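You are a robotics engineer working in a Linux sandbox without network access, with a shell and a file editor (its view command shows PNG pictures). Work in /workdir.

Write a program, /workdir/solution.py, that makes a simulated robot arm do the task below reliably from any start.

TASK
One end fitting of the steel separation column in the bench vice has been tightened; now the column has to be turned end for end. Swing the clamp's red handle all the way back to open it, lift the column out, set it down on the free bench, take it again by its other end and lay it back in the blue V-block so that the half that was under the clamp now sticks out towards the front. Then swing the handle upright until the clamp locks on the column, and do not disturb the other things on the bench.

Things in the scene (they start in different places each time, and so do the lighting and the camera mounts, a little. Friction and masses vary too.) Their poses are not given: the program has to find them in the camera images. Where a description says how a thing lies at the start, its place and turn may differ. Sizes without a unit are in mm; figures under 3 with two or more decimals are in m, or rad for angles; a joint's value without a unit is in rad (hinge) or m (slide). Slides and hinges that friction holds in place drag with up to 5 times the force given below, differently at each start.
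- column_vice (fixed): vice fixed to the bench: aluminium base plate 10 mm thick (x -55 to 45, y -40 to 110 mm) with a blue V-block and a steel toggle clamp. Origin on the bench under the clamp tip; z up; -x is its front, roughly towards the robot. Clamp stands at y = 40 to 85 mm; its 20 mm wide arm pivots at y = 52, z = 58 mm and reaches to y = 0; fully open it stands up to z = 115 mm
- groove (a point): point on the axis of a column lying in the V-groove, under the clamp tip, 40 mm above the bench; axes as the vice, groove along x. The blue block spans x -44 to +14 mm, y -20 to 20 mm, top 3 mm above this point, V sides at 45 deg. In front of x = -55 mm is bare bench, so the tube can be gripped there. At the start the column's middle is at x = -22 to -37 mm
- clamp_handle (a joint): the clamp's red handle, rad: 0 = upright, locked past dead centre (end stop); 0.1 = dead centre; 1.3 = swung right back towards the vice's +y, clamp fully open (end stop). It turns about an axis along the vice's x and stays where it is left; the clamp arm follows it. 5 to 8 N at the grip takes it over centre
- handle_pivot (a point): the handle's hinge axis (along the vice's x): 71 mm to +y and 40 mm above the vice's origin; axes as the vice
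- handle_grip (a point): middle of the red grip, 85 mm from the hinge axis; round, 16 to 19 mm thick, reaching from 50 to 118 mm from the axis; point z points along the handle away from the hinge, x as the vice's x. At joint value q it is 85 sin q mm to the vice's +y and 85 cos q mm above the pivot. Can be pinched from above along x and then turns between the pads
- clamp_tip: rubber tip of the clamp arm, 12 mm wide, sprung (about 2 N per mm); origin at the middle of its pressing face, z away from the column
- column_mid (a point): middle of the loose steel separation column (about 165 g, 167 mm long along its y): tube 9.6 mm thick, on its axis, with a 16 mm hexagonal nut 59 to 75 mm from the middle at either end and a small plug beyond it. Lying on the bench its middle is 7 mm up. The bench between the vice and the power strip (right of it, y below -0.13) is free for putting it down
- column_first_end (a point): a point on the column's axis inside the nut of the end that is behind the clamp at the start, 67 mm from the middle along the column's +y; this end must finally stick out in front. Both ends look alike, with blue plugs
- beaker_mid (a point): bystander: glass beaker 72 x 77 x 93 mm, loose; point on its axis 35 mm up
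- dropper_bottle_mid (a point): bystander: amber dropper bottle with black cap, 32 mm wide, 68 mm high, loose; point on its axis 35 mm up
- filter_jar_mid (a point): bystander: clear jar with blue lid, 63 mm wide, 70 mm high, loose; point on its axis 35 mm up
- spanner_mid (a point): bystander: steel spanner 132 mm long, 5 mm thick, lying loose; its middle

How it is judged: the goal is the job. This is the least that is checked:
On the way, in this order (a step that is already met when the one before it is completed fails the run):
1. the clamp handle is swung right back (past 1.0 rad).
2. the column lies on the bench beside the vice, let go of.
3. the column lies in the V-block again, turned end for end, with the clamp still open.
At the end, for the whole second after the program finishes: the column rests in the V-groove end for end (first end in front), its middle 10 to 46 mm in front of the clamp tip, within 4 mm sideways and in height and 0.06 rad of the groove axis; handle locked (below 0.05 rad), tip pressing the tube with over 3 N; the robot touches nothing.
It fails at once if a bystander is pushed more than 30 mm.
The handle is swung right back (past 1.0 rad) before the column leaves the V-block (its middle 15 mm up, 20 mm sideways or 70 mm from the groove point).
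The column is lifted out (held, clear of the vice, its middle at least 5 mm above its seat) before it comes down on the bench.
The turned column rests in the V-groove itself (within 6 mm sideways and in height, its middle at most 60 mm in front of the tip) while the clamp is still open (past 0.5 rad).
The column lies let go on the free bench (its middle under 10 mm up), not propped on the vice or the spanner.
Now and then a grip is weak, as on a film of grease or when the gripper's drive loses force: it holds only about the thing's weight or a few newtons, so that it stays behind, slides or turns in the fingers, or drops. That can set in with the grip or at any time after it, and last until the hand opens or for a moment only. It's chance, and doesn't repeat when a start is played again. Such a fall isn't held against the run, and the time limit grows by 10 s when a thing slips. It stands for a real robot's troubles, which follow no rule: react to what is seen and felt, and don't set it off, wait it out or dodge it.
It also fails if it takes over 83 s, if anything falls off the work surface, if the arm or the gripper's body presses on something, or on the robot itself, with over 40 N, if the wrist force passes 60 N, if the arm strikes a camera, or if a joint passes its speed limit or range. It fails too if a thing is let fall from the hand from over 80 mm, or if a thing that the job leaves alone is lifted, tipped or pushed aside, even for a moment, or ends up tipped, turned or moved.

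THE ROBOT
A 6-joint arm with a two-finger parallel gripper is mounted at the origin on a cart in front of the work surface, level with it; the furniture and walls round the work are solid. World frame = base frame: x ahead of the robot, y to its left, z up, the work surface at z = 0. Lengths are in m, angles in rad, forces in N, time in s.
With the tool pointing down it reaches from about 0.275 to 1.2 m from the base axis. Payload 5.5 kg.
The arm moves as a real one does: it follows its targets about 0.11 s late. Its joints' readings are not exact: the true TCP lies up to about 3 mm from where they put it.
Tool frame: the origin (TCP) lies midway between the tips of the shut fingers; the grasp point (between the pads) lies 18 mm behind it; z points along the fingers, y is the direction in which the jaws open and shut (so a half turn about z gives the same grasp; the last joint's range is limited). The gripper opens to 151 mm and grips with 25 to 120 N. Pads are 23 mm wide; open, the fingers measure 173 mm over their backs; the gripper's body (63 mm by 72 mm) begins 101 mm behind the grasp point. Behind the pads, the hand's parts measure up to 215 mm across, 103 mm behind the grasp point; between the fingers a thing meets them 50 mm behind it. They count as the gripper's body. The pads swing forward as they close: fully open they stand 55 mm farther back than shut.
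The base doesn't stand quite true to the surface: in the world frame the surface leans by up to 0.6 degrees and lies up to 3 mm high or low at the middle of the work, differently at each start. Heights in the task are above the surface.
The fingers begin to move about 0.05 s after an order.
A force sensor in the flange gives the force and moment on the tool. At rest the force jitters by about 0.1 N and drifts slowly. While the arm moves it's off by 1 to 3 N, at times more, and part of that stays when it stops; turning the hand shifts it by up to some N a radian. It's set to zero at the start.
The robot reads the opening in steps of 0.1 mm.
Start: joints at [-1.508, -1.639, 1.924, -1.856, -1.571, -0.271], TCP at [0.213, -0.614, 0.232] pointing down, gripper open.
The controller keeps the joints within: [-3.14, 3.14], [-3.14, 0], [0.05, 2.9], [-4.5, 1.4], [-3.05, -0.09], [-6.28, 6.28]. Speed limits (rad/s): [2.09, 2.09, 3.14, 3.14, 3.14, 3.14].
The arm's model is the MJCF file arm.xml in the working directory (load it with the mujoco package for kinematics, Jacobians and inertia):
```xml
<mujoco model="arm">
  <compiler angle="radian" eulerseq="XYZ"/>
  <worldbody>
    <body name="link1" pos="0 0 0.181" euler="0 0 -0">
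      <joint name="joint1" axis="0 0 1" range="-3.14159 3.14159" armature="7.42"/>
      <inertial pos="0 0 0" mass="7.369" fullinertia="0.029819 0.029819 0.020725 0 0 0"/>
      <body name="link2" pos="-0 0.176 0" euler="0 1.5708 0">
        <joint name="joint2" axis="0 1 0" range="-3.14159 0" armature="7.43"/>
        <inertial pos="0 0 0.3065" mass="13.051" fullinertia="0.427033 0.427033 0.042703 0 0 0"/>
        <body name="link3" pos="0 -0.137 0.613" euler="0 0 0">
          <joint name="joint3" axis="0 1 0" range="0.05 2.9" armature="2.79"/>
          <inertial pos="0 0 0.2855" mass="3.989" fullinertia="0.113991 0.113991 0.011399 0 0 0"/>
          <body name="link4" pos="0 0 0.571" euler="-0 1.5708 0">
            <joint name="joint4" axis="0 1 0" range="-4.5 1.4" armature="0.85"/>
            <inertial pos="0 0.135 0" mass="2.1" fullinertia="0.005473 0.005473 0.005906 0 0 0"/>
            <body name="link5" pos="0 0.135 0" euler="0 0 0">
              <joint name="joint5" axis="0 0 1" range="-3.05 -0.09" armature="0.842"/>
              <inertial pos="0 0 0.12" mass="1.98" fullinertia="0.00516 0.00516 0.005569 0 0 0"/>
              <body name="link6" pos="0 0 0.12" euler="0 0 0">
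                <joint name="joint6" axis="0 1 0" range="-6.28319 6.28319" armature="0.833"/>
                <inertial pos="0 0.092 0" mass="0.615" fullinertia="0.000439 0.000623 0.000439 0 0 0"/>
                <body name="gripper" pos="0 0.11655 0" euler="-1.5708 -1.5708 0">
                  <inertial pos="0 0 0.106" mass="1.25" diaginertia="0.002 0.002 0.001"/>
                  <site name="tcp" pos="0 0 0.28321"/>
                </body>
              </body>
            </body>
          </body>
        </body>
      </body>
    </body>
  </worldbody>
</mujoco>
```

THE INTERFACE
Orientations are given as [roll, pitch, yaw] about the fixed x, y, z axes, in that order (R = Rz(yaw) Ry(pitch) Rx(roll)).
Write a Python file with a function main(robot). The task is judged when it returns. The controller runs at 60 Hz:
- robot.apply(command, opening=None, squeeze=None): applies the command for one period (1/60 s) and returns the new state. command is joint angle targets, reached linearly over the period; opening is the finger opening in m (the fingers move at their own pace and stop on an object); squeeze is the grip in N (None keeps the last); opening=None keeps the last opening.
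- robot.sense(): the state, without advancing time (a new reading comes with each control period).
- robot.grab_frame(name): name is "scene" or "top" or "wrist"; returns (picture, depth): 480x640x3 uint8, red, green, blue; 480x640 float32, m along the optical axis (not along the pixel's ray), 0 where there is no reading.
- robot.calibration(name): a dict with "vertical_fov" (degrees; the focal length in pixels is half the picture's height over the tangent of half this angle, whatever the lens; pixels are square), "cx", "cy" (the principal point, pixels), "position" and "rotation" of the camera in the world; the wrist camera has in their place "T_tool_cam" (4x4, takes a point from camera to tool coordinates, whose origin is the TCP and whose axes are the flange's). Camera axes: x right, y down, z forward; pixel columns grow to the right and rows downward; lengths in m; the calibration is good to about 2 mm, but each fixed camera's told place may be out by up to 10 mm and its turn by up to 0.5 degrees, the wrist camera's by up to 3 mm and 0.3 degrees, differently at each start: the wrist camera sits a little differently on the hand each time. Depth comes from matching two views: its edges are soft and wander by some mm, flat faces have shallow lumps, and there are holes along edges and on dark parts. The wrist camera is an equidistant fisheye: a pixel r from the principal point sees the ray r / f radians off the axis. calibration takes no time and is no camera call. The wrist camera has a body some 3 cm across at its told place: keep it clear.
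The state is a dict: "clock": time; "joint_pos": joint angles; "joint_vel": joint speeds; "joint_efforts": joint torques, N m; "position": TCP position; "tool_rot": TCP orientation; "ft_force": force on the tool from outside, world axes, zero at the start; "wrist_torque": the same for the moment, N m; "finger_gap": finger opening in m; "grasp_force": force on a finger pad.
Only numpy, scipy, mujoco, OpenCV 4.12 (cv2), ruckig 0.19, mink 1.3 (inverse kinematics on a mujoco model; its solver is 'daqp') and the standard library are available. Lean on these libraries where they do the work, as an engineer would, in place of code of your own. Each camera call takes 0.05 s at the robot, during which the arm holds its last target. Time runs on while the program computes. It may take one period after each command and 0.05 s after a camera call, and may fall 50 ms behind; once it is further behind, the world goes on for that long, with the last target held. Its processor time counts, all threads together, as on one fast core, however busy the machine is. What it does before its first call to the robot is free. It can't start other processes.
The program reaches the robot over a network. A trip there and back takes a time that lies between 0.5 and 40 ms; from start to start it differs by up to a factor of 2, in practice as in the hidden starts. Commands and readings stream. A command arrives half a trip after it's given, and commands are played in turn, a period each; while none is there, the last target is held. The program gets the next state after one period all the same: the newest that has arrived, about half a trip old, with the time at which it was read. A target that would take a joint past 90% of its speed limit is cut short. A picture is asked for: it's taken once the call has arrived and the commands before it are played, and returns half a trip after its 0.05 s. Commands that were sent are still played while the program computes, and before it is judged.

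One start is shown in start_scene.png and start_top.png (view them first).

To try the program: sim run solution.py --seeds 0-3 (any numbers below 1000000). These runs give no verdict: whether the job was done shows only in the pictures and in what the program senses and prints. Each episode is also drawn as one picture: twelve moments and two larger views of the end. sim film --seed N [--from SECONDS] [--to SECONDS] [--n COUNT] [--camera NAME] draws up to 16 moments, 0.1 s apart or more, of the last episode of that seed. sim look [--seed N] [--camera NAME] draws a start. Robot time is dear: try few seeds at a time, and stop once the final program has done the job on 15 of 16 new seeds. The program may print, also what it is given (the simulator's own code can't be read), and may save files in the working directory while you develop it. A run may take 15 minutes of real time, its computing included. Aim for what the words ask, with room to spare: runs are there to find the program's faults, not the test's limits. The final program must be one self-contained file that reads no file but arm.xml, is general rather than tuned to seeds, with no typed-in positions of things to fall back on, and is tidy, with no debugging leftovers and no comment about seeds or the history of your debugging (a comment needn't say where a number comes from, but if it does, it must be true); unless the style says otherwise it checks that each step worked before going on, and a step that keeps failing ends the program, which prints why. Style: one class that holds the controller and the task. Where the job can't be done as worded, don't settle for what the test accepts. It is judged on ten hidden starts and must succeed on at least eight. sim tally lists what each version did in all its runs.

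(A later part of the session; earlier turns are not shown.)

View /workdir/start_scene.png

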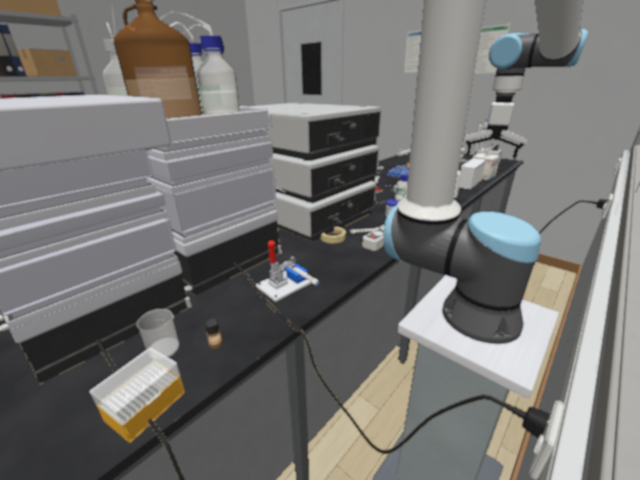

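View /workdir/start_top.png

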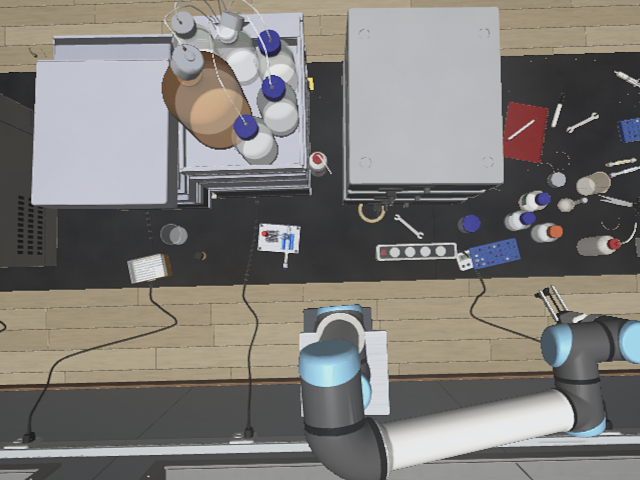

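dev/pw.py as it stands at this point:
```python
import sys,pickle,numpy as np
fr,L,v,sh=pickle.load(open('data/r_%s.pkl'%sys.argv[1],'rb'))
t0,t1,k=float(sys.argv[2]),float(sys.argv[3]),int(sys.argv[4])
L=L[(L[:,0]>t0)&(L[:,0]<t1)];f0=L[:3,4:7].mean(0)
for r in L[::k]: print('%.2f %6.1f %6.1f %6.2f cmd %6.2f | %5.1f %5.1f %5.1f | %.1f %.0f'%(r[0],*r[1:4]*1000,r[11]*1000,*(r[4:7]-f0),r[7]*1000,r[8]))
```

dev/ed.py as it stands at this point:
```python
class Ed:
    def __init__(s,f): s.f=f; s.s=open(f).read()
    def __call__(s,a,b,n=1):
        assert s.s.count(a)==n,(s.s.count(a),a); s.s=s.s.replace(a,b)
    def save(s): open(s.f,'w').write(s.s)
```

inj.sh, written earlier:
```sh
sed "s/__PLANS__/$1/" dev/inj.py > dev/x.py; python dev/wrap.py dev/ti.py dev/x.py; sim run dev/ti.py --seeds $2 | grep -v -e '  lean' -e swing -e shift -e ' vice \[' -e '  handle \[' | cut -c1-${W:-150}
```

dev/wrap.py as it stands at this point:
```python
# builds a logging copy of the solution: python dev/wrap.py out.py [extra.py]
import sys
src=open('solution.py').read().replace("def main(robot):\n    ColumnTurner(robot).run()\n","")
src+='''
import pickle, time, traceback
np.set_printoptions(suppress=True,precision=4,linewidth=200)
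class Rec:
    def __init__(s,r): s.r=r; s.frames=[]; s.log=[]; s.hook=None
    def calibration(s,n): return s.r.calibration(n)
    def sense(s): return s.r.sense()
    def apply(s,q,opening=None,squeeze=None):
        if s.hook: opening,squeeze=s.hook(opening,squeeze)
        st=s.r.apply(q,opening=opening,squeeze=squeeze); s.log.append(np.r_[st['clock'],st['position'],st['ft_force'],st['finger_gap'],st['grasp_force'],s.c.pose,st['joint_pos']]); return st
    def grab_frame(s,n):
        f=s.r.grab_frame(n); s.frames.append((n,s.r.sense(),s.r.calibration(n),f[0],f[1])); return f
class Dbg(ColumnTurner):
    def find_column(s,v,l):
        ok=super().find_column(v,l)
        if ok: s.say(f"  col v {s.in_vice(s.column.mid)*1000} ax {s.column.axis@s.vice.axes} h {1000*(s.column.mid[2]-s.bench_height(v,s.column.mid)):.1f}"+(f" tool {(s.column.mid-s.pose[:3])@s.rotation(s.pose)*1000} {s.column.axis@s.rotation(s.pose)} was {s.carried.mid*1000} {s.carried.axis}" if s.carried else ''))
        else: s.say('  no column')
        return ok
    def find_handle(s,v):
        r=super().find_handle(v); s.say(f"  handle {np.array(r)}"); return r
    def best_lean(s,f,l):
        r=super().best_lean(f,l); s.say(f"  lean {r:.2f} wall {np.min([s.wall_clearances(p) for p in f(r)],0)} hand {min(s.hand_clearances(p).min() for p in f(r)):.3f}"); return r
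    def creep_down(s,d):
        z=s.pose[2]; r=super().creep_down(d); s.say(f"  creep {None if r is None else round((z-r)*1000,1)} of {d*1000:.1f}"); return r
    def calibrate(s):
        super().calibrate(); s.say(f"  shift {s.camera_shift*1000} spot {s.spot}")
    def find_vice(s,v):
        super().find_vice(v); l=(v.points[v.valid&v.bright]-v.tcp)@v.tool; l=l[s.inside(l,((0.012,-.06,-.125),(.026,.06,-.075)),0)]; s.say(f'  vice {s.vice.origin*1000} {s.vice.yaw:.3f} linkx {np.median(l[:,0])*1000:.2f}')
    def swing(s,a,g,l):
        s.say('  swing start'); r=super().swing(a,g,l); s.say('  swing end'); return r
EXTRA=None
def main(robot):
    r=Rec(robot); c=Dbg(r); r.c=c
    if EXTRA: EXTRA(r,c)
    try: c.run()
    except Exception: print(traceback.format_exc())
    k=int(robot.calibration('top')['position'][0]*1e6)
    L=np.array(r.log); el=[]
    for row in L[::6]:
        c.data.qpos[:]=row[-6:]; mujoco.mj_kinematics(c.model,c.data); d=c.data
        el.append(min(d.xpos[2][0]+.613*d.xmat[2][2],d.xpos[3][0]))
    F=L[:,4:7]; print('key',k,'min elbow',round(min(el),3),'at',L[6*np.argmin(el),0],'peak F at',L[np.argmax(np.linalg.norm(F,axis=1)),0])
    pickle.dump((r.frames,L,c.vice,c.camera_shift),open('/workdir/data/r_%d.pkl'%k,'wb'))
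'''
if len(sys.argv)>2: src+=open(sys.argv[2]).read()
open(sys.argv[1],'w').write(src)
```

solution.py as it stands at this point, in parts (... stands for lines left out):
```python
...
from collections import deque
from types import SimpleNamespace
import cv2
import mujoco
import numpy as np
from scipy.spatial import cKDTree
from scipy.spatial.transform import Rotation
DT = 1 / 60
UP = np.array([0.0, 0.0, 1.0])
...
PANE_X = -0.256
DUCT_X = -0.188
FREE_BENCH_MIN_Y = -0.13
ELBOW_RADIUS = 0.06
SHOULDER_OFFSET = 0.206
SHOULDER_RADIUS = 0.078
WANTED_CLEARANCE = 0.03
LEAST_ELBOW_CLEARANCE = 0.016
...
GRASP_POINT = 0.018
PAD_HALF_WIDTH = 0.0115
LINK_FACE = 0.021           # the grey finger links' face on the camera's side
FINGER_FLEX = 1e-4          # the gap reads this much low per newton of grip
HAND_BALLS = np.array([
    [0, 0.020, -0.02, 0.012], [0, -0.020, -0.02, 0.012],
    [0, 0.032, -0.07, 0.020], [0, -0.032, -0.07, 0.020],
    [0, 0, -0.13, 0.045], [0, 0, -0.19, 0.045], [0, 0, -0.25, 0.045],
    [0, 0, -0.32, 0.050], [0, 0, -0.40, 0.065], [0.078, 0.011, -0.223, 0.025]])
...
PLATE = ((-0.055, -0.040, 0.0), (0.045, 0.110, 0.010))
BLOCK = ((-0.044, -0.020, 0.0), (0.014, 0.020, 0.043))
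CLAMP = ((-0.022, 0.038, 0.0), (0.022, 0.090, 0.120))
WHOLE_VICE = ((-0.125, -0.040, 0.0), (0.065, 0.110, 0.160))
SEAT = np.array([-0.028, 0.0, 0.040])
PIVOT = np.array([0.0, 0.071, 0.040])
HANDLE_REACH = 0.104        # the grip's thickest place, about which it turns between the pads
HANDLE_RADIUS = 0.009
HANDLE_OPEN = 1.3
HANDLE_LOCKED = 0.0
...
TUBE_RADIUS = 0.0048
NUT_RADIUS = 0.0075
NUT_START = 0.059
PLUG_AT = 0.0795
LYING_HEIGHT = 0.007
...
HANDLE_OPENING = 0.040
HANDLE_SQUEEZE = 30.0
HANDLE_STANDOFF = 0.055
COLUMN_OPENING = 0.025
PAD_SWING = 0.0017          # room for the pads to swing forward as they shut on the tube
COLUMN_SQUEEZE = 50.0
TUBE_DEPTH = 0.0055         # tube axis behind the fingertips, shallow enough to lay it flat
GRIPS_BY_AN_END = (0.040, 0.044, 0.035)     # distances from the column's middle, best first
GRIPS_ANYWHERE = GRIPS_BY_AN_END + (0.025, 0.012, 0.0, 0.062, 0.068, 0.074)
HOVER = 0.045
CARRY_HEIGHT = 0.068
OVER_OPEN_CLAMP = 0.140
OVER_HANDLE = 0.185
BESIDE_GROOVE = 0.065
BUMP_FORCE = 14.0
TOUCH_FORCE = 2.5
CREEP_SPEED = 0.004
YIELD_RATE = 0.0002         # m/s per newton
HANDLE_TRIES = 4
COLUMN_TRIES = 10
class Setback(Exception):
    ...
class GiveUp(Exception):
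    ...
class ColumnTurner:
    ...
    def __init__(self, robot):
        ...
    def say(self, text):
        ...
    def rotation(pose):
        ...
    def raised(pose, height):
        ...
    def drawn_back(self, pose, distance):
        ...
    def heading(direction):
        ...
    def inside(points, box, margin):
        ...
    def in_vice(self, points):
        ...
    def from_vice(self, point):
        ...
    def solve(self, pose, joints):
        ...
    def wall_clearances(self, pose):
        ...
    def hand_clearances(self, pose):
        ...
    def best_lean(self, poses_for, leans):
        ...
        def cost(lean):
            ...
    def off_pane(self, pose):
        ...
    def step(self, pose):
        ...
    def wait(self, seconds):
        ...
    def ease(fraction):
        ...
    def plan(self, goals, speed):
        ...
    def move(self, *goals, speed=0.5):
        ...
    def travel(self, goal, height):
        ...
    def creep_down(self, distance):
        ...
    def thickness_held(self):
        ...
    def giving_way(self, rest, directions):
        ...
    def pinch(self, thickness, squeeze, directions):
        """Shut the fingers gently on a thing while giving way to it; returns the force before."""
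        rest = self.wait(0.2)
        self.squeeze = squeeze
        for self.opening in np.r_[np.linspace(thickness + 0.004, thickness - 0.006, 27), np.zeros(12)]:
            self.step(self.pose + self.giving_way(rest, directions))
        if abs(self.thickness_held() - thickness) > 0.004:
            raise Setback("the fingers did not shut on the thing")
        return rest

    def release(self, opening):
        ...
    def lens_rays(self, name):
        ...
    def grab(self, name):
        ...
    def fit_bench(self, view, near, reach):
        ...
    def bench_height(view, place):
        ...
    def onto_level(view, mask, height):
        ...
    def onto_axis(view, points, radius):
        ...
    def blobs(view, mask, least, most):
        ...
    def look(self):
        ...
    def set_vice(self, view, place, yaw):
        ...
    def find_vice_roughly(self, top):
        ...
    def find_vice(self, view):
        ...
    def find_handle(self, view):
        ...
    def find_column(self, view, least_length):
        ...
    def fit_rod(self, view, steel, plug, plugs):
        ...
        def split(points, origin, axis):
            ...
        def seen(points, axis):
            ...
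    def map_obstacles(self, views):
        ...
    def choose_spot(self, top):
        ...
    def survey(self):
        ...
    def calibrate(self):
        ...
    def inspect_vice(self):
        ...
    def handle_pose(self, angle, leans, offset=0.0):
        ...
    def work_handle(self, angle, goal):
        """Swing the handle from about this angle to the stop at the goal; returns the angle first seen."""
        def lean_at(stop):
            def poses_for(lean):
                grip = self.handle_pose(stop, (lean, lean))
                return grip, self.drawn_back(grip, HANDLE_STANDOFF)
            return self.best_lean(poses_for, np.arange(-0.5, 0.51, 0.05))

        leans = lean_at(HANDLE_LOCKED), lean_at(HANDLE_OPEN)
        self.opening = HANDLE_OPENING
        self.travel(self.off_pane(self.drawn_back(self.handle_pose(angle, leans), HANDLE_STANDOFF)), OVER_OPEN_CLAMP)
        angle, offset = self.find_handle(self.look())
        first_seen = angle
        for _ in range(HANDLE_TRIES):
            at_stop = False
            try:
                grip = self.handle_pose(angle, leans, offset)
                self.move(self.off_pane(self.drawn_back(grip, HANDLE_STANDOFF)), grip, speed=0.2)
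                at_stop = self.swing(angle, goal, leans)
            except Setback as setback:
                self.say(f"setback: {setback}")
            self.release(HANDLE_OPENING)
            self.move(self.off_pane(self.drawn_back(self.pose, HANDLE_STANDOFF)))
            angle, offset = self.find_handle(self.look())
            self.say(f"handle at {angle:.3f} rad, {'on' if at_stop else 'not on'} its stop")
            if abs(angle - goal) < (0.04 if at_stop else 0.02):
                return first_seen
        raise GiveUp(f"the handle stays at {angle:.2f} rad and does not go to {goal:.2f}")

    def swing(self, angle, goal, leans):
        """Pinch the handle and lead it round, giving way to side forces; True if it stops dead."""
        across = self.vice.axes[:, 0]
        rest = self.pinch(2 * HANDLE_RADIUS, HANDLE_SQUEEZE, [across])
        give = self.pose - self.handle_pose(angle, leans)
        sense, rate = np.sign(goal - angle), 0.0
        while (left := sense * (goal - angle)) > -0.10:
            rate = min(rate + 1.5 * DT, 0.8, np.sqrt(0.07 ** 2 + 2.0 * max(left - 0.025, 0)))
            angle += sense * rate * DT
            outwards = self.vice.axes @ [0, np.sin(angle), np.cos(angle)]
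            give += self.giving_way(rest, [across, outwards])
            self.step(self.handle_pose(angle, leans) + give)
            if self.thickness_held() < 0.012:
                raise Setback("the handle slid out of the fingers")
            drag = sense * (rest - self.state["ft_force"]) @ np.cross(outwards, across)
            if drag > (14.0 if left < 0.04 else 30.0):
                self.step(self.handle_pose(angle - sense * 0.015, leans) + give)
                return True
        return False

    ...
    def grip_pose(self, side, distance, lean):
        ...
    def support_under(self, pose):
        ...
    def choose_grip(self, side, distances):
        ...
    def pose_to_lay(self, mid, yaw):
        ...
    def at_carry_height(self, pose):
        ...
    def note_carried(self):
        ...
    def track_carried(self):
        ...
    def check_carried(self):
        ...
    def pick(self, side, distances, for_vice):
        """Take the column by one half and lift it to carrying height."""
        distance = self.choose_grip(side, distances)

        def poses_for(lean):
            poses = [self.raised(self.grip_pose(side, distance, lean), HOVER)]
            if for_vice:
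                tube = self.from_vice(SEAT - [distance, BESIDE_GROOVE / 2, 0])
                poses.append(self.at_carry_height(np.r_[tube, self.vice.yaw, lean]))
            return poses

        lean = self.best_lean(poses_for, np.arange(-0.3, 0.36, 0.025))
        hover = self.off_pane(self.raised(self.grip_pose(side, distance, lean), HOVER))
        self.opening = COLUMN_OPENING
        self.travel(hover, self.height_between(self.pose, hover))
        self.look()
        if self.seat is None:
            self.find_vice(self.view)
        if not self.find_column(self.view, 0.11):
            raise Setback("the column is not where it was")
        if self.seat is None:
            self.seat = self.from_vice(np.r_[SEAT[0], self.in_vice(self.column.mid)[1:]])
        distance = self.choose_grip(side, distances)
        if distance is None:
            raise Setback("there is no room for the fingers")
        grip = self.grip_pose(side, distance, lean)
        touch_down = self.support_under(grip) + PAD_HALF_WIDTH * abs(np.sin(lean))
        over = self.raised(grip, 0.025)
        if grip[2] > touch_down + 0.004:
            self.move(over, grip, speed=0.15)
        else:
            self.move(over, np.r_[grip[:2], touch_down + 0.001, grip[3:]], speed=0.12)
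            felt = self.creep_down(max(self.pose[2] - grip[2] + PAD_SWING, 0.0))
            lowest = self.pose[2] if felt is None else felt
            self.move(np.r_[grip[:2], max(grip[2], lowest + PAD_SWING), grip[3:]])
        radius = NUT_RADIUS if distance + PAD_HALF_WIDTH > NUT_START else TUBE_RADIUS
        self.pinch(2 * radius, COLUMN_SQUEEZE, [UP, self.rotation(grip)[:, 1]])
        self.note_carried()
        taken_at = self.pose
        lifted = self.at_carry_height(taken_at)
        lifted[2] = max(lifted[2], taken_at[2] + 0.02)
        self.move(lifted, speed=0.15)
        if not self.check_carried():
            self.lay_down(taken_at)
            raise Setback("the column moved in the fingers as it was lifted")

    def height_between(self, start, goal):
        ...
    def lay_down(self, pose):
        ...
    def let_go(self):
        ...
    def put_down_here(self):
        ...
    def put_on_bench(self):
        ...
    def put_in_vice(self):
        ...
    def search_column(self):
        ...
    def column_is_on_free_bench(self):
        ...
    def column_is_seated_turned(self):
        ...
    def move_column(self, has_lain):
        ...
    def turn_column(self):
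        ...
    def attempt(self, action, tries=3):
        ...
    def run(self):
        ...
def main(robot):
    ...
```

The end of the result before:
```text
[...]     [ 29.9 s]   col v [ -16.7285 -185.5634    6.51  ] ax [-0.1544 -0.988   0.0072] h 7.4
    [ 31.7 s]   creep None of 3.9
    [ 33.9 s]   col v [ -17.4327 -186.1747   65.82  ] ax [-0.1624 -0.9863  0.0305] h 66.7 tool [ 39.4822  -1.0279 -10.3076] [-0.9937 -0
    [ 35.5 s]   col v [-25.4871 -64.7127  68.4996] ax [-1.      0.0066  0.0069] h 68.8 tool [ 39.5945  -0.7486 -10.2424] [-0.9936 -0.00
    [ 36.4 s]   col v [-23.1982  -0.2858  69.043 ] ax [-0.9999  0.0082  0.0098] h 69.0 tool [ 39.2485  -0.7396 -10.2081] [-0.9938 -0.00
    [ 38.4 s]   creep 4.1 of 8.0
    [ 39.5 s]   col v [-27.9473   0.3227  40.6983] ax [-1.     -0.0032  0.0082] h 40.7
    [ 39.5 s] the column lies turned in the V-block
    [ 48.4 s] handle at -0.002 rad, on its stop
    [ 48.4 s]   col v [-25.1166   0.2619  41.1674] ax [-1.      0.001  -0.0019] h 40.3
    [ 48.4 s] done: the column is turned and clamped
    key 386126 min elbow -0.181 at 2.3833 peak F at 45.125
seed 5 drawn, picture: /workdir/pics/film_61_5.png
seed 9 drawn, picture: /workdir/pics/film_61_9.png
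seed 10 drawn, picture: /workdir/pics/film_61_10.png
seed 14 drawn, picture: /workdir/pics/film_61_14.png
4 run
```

```bash
cd /workdir; python dev/pw.py 403902 37.6 39 3; echo; python dev/pw.py 418946 45 46.4 3; echo;  python dev/pw.py 403902 42.9 44 4
```

```text
37.62  452.5  -45.8   2.07 cmd   2.42 |  -0.1  -0.1  -0.0 | 25.0 0
37.67  452.5  -45.8   2.32 cmd   2.42 |  -0.2   0.2  -0.0 | 25.0 0
37.72  452.5  -45.8   2.40 cmd   2.42 |  -0.2   0.3   0.1 | 25.0 0
37.77  452.5  -45.8   2.41 cmd   2.42 |  -0.1   0.2  -0.3 | 25.0 0
37.82  452.5  -45.8   2.42 cmd   2.42 |  -0.1   0.2  -0.4 | 25.0 0
37.87  452.5  -45.8   2.42 cmd   2.42 |  -0.4   0.3  -0.3 | 21.2 0
37.92  452.5  -45.8   2.42 cmd   2.42 |  -0.1   0.2  -0.6 | 13.5 0
37.97  452.5  -45.8   2.42 cmd   2.42 |  -0.2   0.2  -0.4 | 11.1 0
38.02  452.5  -45.8   2.42 cmd   2.42 |   0.6   0.0   0.3 | 9.9 0
38.07  452.7  -45.8   2.52 cmd   2.42 |   0.3   0.8   2.0 | 8.9 6
38.12  452.7  -45.8   2.58 cmd   2.44 |  -1.1   1.8   5.5 | 8.1 14
38.17  452.8  -45.8   2.65 cmd   2.48 |  -2.8   3.0   8.9 | 7.1 23
38.22  452.8  -45.8   2.75 cmd   2.57 |  -4.2   3.6  12.2 | 6.2 32
38.27  452.8  -45.9   2.85 cmd   2.68 |  -5.3   3.9  14.1 | 5.2 40
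38.32  452.8  -45.9   2.87 cmd   2.73 |  -0.1   0.1   1.9 | 5.0 41
38.37  452.7  -45.9   2.87 cmd   2.73 |  -0.4   0.0  -1.5 | 7.4 21
38.42  452.6  -45.8   2.78 cmd   2.73 |   0.4  -0.1  -0.1 | 8.7 8
38.47  452.6  -45.8   2.79 cmd   2.78 |   0.3  -0.1  -0.6 | 8.7 8
38.52  452.5  -45.8   2.80 cmd   3.38 |   0.5  -0.6  -0.8 | 8.7 8
38.57  452.4  -45.8   2.95 cmd   5.13 |   0.4   0.0  -1.2 | 8.7 8
38.62  452.4  -45.7   3.70 cmd   8.30 |   0.5  -0.3  -1.4 | 8.8 7
38.67  452.3  -45.7   5.46 cmd  12.91 |   0.4   0.2  -2.1 | 8.8 7
38.72  452.2  -45.7   8.52 cmd  18.79 |  -0.1  -0.7  -0.4 | 8.8 4
38.77  452.3  -45.7  13.00 cmd  25.61 |  -0.2  -0.9  -0.7 | 2.0 0
38.82  452.2  -45.7  18.59 cmd  28.01 |  -0.8   0.6  -0.5 | 0.0 0
38.87  452.6  -45.8  24.00 cmd  28.01 |  -0.3   0.0   1.8 | 3.8 0
38.92  452.9  -46.0  26.84 cmd  28.01 |  -0.4   0.0   1.2 | 11.7 0
38.97  452.8  -46.0  27.81 cmd  28.01 |  -0.5  -0.1   0.5 | 19.6 0

45.02  455.0   70.3   3.98 cmd   4.33 |  -0.0  -0.2  -0.2 | 25.0 0
45.07  455.1   70.3   4.23 cmd   4.33 |   0.1   0.2   0.1 | 25.0 0
45.12  455.0   70.3   4.31 cmd   4.33 |   0.2   0.4  -0.3 | 25.0 0
45.17  455.0   70.3   4.33 cmd   4.33 |   0.2   0.2  -0.0 | 25.0 0
45.22  455.0   70.3   4.33 cmd   4.33 |   0.1   0.3  -0.1 | 25.0 0
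45.27  455.0   70.3   4.33 cmd   4.33 |   0.2   0.4  -0.3 | 21.2 0
45.32  455.0   70.3   4.33 cmd   4.33 |   0.3   0.5  -0.3 | 13.5 0
45.37  455.0   70.3   4.33 cmd   4.33 |   0.3   0.3  -0.4 | 11.1 0
45.42  455.0   70.3   4.33 cmd   4.33 |   0.2   0.4   0.2 | 9.9 0
45.47  455.0   70.3   4.33 cmd   4.33 |  -0.8   0.4   2.9 | 8.9 6
45.52  455.0   70.3   4.40 cmd   4.35 |  -2.6   0.7   6.4 | 8.1 15
45.57  455.1   70.2   4.48 cmd   4.41 |  -4.2   0.7   9.9 | 7.1 23
45.62  455.1   70.2   4.58 cmd   4.50 |  -5.6   0.6  12.5 | 6.2 32
45.67  455.1   70.2   4.70 cmd   4.62 |  -6.5   0.6  13.7 | 5.2 40
45.72  455.2   70.2   4.77 cmd   4.67 |   0.3   0.1   1.8 | 3.9 50
45.77  455.2   70.2   4.79 cmd   4.67 |   1.0  -0.3   0.5 | 3.9 50
45.82  455.1   70.2   4.80 cmd   4.67 |   0.9  -0.3   0.4 | 3.9 50
45.87  455.1   70.2   4.80 cmd   4.71 |   0.9  -0.4   0.2 | 3.9 50
45.92  455.1   70.2   4.82 cmd   5.32 |   1.2  -0.3  -0.2 | 3.9 50
45.97  454.9   70.2   4.93 cmd   7.07 |   0.3   0.2  -1.7 | 3.9 50
46.02  454.7   70.3   5.60 cmd  10.25 |  -0.3   0.3  -2.2 | 3.9 49
46.07  454.6   70.3   7.34 cmd  14.88 |  -0.2  -0.4  -2.2 | 3.9 48
46.12  454.5   70.4  10.39 cmd  20.77 |   0.6  -0.7  -3.1 | 3.9 46
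46.17  454.5   70.4  14.81 cmd  27.60 |   0.4  -0.4  -2.6 | 3.9 45
46.22  454.5   70.4  20.46 cmd  34.92 |  -0.3  -0.6  -1.9 | 3.9 44
46.27  454.7   70.3  27.14 cmd  39.83 |  -0.5   0.1  -0.1 | 0.4 0
46.32  454.9   70.3  33.80 cmd  39.83 |   0.1  -0.6   2.4 | 1.5 0
46.37  455.4   70.1  37.88 cmd  39.83 |   0.6  -0.2   2.1 | 9.0 0

42.91  452.2  -45.7   2.46 cmd   2.46 |  -0.1   0.0   0.3 | 25.0 0
42.98  452.2  -45.7   2.45 cmd   2.46 |   0.1   0.2   0.1 | 16.0 0
43.04  452.2  -45.7   2.45 cmd   2.46 |   0.0  -0.0   0.0 | 11.1 0
43.11  452.2  -45.7   2.46 cmd   2.46 |   1.0   0.1   0.5 | 9.5 1
43.17  452.3  -45.7   2.57 cmd   2.46 |  -0.8   1.1   4.7 | 8.3 12
43.24  452.4  -45.7   2.66 cmd   2.52 |  -2.6   2.3   9.3 | 7.1 23
43.31  452.4  -45.7   2.79 cmd   2.63 |  -4.8   3.5  13.1 | 5.9 34
43.38  452.5  -45.8   2.97 cmd   2.79 |  -7.7   5.1  18.5 | 4.0 52
43.44  452.4  -45.7   3.09 cmd   2.97 |  -4.0   2.9  11.5 | 4.0 51
43.51  452.3  -45.7   3.16 cmd   3.07 |  -1.1   1.5   4.9 | 3.9 50
43.58  452.3  -45.7   3.21 cmd   3.42 |   0.9   0.7   1.0 | 3.9 50
43.64  452.1  -45.7   3.33 cmd   5.49 |   0.5  -0.2  -2.4 | 3.9 50
43.71  451.8  -45.6   4.42 cmd  10.07 |  -0.1  -0.3  -3.4 | 3.9 50
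43.77  451.6  -45.5   7.57 cmd  17.14 |  -0.1  -0.6  -3.1 | 3.9 50
43.84  451.6  -45.5  13.19 cmd  26.08 |  -0.7   0.3  -3.8 | 3.9 50
43.91  451.6  -45.5  20.97 cmd  35.86 |  -0.6   0.5  -3.2 | 3.9 50
43.98  451.7  -45.6  30.15 cmd  45.34 |   0.2  -1.2  -2.7 | 3.9 50
```

```bash
cd /workdir; python - <<'E'
import sys; sys.path.insert(0,'dev')
from ed import Ed
rep=Ed('solution.py')
rep('''        for self.opening in np.r_[np.linspace(thickness + 0.004, thickness - 0.006, 27), np.zeros(12)]:
''','''        for opening in np.r_[np.linspace(thickness + 0.004, thickness - 0.006, 27), np.zeros(12)]:
            self.opening = opening
''')
rep('''did not shut on the thing")
''','''did not shut on the thing")
        if self.state["grasp_force"] < 0.5 * squeeze:
            raise Setback("the grip is too weak")
''')
rep('''            poses = [self.raised(self.grip_pose(side, distance, lean), HOVER)]
''','''            grip = self.grip_pose(side, distance, lean)
            poses = [self.raised(grip, HOVER), self.at_carry_height(grip)]
''')
rep("self.move(lifted, speed=0.15)","self.move(self.off_pane(lifted), speed=0.15)")
rep("        sense, rate = np.sign(goal - angle), 0.0\n","        rate = 0.0\n")
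rep("def swing(self, angle, goal, leans):","def swing(self, angle, goal, sense, leans):")
rep("self.swing(angle, goal, leans)","self.swing(angle, goal, sense, leans)")
rep("        leans = lean_at(","        sense = np.sign(goal - angle)\n        leans = lean_at(")
rep("if abs(angle - goal) < (0.04","if sense * (goal - angle) < (0.04")
rep.save()
rep=Ed('dev/wrap.py')
rep("def swing(s,a,g,l):","def swing(s,*a):"); rep("super().swing(a,g,l)","super().swing(*a)")
rep.save()
E
# 11:386911 12:386582 13:428913 17:409305
W=125 bash dev/inj.sh "{386911:[('put_on_bench',1,0.17,0.4,0.014)],386582:[('put_in_vice',1,2.38,0.5,0.014)],428913:[('pinch',4,2.0,99,0.0187),('put_on_bench',1,1.1,0.4,0.014)],409305:[('lay_down',2,0.0,0.25,0.00935),('pinch',2,1.05,0.15,0.0094)]}" 11,12,13,17 | grep -v creep
```

```text
seed 11: ran (54.21 s, 0.88 s of it while the program computed)
  peaks (forces smoothed over 0.04 s; joint_speed as a share of its limit): {'wrist_N': 18.32, 'joint_speed': 0.77}
  printed:
    [  8.2 s]   col v [-34.5745  -0.6719  40.419 ] ax [ 1.      0.001  -0.0031] h 40.4
    [  8.2 s] vice at [ 0.506  0.17  -0.001], turned -0.30 rad
    [ 14.8 s] handle at 1.287 rad, on its stop
    [ 17.3 s]   col v [-34.8009   0.1608  40.6593] ax [ 1.      0.0069 -0.0008] h 40.7
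    [ 19.6 s]   col v [-34.9146   0.0275  68.2512] ax [ 0.9998  0.0064 -0.0196] h 68.3 tool [39.6131 -0.1342 -7.3102] [ 0.999
    [ 19.8 s]   INJECT ('put_on_bench', 1, 0.17, 0.4, 0.014)
    [ 20.3 s] setback: the column slid out of the fingers
    [ 21.5 s]   col v [-35.8944   0.159   39.5886] ax [1.     0.0083 0.0024] h 40.2
    [ 22.6 s]   col v [-37.7915   0.0032  40.1723] ax [0.9999 0.0107 0.0003] h 40.2
    [ 24.9 s]   col v [-39.4253  -0.6514  67.7933] ax [ 0.9999  0.0135 -0.007 ] h 67.9 tool [38.1138  0.3712 -6.7453] [ 0.998
    [ 26.8 s]   col v [   2.303  -177.8133   65.6991] ax [ 0.2986 -0.9543 -0.0114] h 67.2 tool [40.2686  0.4662 -6.8642] [ 0.
    [ 30.6 s]   col v [  -0.1776 -175.8474    5.2903] ax [ 0.2961 -0.9551 -0.0083] h 6.9
    [ 30.6 s] the column lies on the free bench
    [ 34.2 s]   col v [   1.6567 -176.6369    5.0161] ax [ 0.294  -0.9558  0.0001] h 6.8
    [ 38.0 s]   col v [   2.1438 -177.8924   65.1446] ax [ 0.292  -0.9563  0.0155] h 67.0 tool [39.3741 -0.0335 -5.2216] [-1.
    [ 40.0 s]   col v [-10.8336 -60.2649  67.4186] ax [-1.      0.0027  0.0084] h 67.9 tool [40.1806  0.172  -5.1847] [-1.   
    [ 40.9 s]   col v [-27.8454  -0.2725  67.9873] ax [-1.      0.0026  0.0091] h 68.0 tool [40.1051  0.1708 -5.0351] [-1.   
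    [ 44.2 s]   col v [-28.3317   0.1271  40.1143] ax [-1.     -0.0044  0.0013] h 40.1
    [ 44.2 s] the column lies turned in the V-block
    [ 52.9 s] handle at -0.026 rad, on its stop
    [ 52.9 s]   col v [-28.4502   1.5442  40.0187] ax [-0.9999 -0.0095  0.0047] h 39.8
    [ 52.9 s] done: the column is turned and clamped
    key 386911 min elbow -0.181 at 2.2417 peak F at 13.6167
seed 12: ran (47.78 s, 0.81 s of it while the program computed)
  peaks (forces smoothed over 0.04 s; joint_speed as a share of its limit): {'wrist_N': 17.68, 'joint_speed': 0.76}
  printed:
    [  9.2 s]   col v [-31.1866  -0.6969  40.432 ] ax [ 1.     -0.0041 -0.0015] h 40.4
    [  9.2 s] vice at [0.459 0.248 0.002], turned -0.21 rad
    [ 15.7 s] handle at 1.289 rad, on its stop
    [ 18.2 s]   col v [-31.6485   0.4329  40.7102] ax [ 1.      0.0005 -0.0074] h 40.7
    [ 20.5 s]   col v [-32.0997   0.9961  68.899 ] ax [ 0.9996 -0.0098 -0.0257] h 69.0 tool [ 38.8078  -0.775  -11.1574] [ 0.
    [ 22.5 s]   col v [  42.2932 -184.1054   67.4161] ax [ 0.1954 -0.9807 -0.0064] h 68.3 tool [ 40.3873  -0.6713 -11.3369] [
    [ 26.0 s]   col v [  40.6073 -181.2868    6.4136] ax [ 0.2032 -0.9791 -0.0046] h 7.4
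    [ 26.0 s] the column lies on the free bench
    [ 29.7 s]   col v [  41.0218 -183.1369    6.5819] ax [ 0.2043 -0.9789  0.008 ] h 7.4
    [ 33.6 s]   col v [  40.6337 -183.7205   65.9523] ax [ 0.1956 -0.9802  0.0311] h 66.7 tool [ 39.7249  -0.9852 -10.318 ] [
    [ 35.5 s]   col v [-14.4577 -61.2397  69.0234] ax [-0.9999  0.0099  0.0112] h 69.3 tool [ 40.0191  -0.7865 -10.4234] [-0.
    [ 36.0 s]   INJECT ('put_in_vice', 1, 2.38, 0.5, 0.014)
    [ 36.5 s]   col v [-25.8746   0.7361  40.4701] ax [-1.    -0.004  0.001] h 40.5 tool [45.3556 -0.3019 18.1994] [-0.9926  
    [ 36.5 s] setback: the column moved in the fingers on the way
    [ 36.7 s] setback: the column slid out of the fingers
    [ 37.9 s]   col v [-26.0302   0.3142  40.2918] ax [-1.     -0.0022  0.0056] h 40.2
    [ 37.9 s] the column lies turned in the V-block
    [ 46.5 s] handle at -0.027 rad, on its stop
    [ 46.5 s]   col v [-25.455    0.6262  40.2506] ax [-1.     -0.0014  0.001 ] h 39.9
    [ 46.5 s] done: the column is turned and clamped
    key 386582 min elbow -0.181 at 2.425 peak F at 14.5583
seed 13: ran (52.29 s, 0.62 s of it while the program computed)
  peaks (forces smoothed over 0.04 s; joint_speed as a share of its limit): {'wrist_N': 18.7, 'joint_speed': 0.75}
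  printed:
    [  9.1 s]   col v [-35.5089  -0.3308  40.3359] ax [ 1.      0.0022 -0.0046] h 40.3
    [  9.1 s] vice at [0.497 0.275 0.003], turned -0.16 rad
    [ 15.7 s] handle at 1.288 rad, on its stop
    [ 18.2 s]   col v [-36.3627   0.356   40.595 ] ax [1.     0.0001 0.0006] h 40.6
    [ 20.4 s]   col v [-36.8259   0.5463  66.3274] ax [ 0.9998 -0.0022 -0.0193] h 66.5 tool [39.4911 -0.2766 -4.7835] [0.9998
    [ 21.6 s]   INJECT ('put_on_bench', 1, 1.1, 0.4, 0.014)
    [ 22.1 s] setback: the column slid out of the fingers
    [ 23.3 s]   col v [  -9.3019 -159.5388    5.9969] ax [ 0.4547 -0.8906 -0.0105] h 7.1
    [ 23.3 s] the column lies on the free bench
    [ 27.0 s]   col v [  -9.528  -158.8978    5.6296] ax [ 0.469  -0.8832 -0.0041] h 7.2
    [ 30.7 s]   col v [  -9.5208 -160.1769   65.9215] ax [ 0.4675 -0.8838  0.018 ] h 67.5 tool [39.0953 -0.4508 -4.9643] [-0.
    [ 32.9 s]   col v [-21.5784 -63.7984  67.0752] ax [-1.      0.0042  0.0042] h 67.6 tool [40.0062 -0.0733 -4.9051] [-0.999
    [ 33.8 s]   col v [-28.2389   0.3365  67.4065] ax [-1.      0.0056  0.0009] h 67.5 tool [39.7201 -0.0703 -4.9202] [-0.999
    [ 36.9 s]   col v [-26.929    0.799   40.5842] ax [-1.     -0.0026  0.0017] h 40.7
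    [ 36.9 s] the column lies turned in the V-block
    [ 42.2 s]   INJECT ('pinch', 4, 2.0, 99, 0.0187)
    [ 46.2 s] handle at 0.336 rad, not on its stop
    [ 50.9 s] handle at -0.024 rad, on its stop
    [ 50.9 s]   col v [-28.2434   1.1845  40.5805] ax [-1.     -0.002   0.0089] h 40.2
    [ 50.9 s] done: the column is turned and clamped
    key 428913 min elbow -0.181 at 2.55 peak F at 29.475
seed 17: ran (58.5 s, 1.05 s of it while the program computed)
  peaks (forces smoothed over 0.04 s; joint_speed as a share of its limit): {'wrist_N': 18.11, 'joint_speed': 0.79}
  printed:
    [  6.8 s] setback: the hand met something
    [ 13.5 s]   col v [-33.5024   0.315   40.5331] ax [ 0.9999 -0.0104  0.003 ] h 40.5
    [ 13.5 s] vice at [0.458 0.198 0.004], turned -0.08 rad
    [ 20.4 s] handle at 1.290 rad, on its stop
    [ 22.9 s]   col v [-34.5132   0.3723  40.902 ] ax [ 1.      0.0011 -0.0092] h 40.9
    [ 24.6 s]   INJECT ('pinch', 2, 1.05, 0.15, 0.0094)
    [ 25.1 s]   col v [-35.0507   0.4772  54.1829] ax [ 0.9642 -0.0032 -0.2651] h 54.3 tool [40.9523 -0.1152 -0.1143] [0.9961
    [ 27.3 s] setback: the column moved in the fingers as it was lifted
    [ 27.6 s]   col v [-34.3184   0.1181  40.854 ] ax [ 1.     -0.0017 -0.0088] h 40.8
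    [ 28.2 s]   col v [-34.0854   0.2889  40.8389] ax [ 1.     -0.0013 -0.0092] h 40.8
    [ 30.5 s]   col v [-34.6623   0.7563  65.9233] ax [ 0.9995 -0.0085 -0.0296] h 66.0 tool [ 38.8041  -0.4845 -11.6588] [ 0.
    [ 32.6 s]   col v [  26.8201 -178.875    66.4125] ax [ 0.0859 -0.9963  0.0016] h 68.3 tool [ 38.149   -0.3393 -11.5486] [
    [ 32.6 s]   INJECT ('lay_down', 2, 0.0, 0.25, 0.00935)
    [ 33.5 s] setback: the column slid out of the fingers
    [ 34.6 s]   col v [  26.5746 -178.1002    5.444 ] ax [ 0.0851 -0.9963 -0.0109] h 7.3
    [ 34.6 s] the column lies on the free bench
    [ 38.3 s]   col v [  28.2759 -179.329     5.7158] ax [ 0.0862 -0.9963  0.003 ] h 7.4
    [ 42.3 s]   col v [  27.813  -179.241    65.4519] ax [ 0.0795 -0.9964  0.0284] h 67.1 tool [ 39.8533  -0.581  -10.8046] [
    [ 44.1 s]   col v [-13.8041 -63.033   67.034 ] ax [-1.      0.0083  0.0052] h 67.6 tool [ 40.0245  -0.336  -10.8837] [-0.
    [ 45.1 s]   col v [-27.5582   0.6827  67.0737] ax [-0.9999  0.009   0.0044] h 67.1 tool [ 40.3281  -0.3292 -10.8501] [-0.
    [ 48.1 s]   col v [-28.0341   0.6333  40.9243] ax [-1.     -0.0004  0.0068] h 40.9
    [ 48.1 s] the column lies turned in the V-block
    [ 57.1 s] handle at -0.017 rad, on its stop
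    [ 57.1 s]   col v [-28.4184   1.8217  40.8693] ax [-1.     -0.0001 -0.0023] h 40.3
    [ 57.1 s] done: the column is turned and clamped
    key 409305 min elbow -0.18 at 12.5417 peak F at 41.0583
seed 11 drawn, picture: /workdir/pics/film_65_11.png
seed 12 drawn, picture: /workdir/pics/film_65_12.png
seed 13 drawn, picture: /workdir/pics/film_65_13.png
seed 17 drawn, picture: /workdir/pics/film_65_17.png
4 run
```

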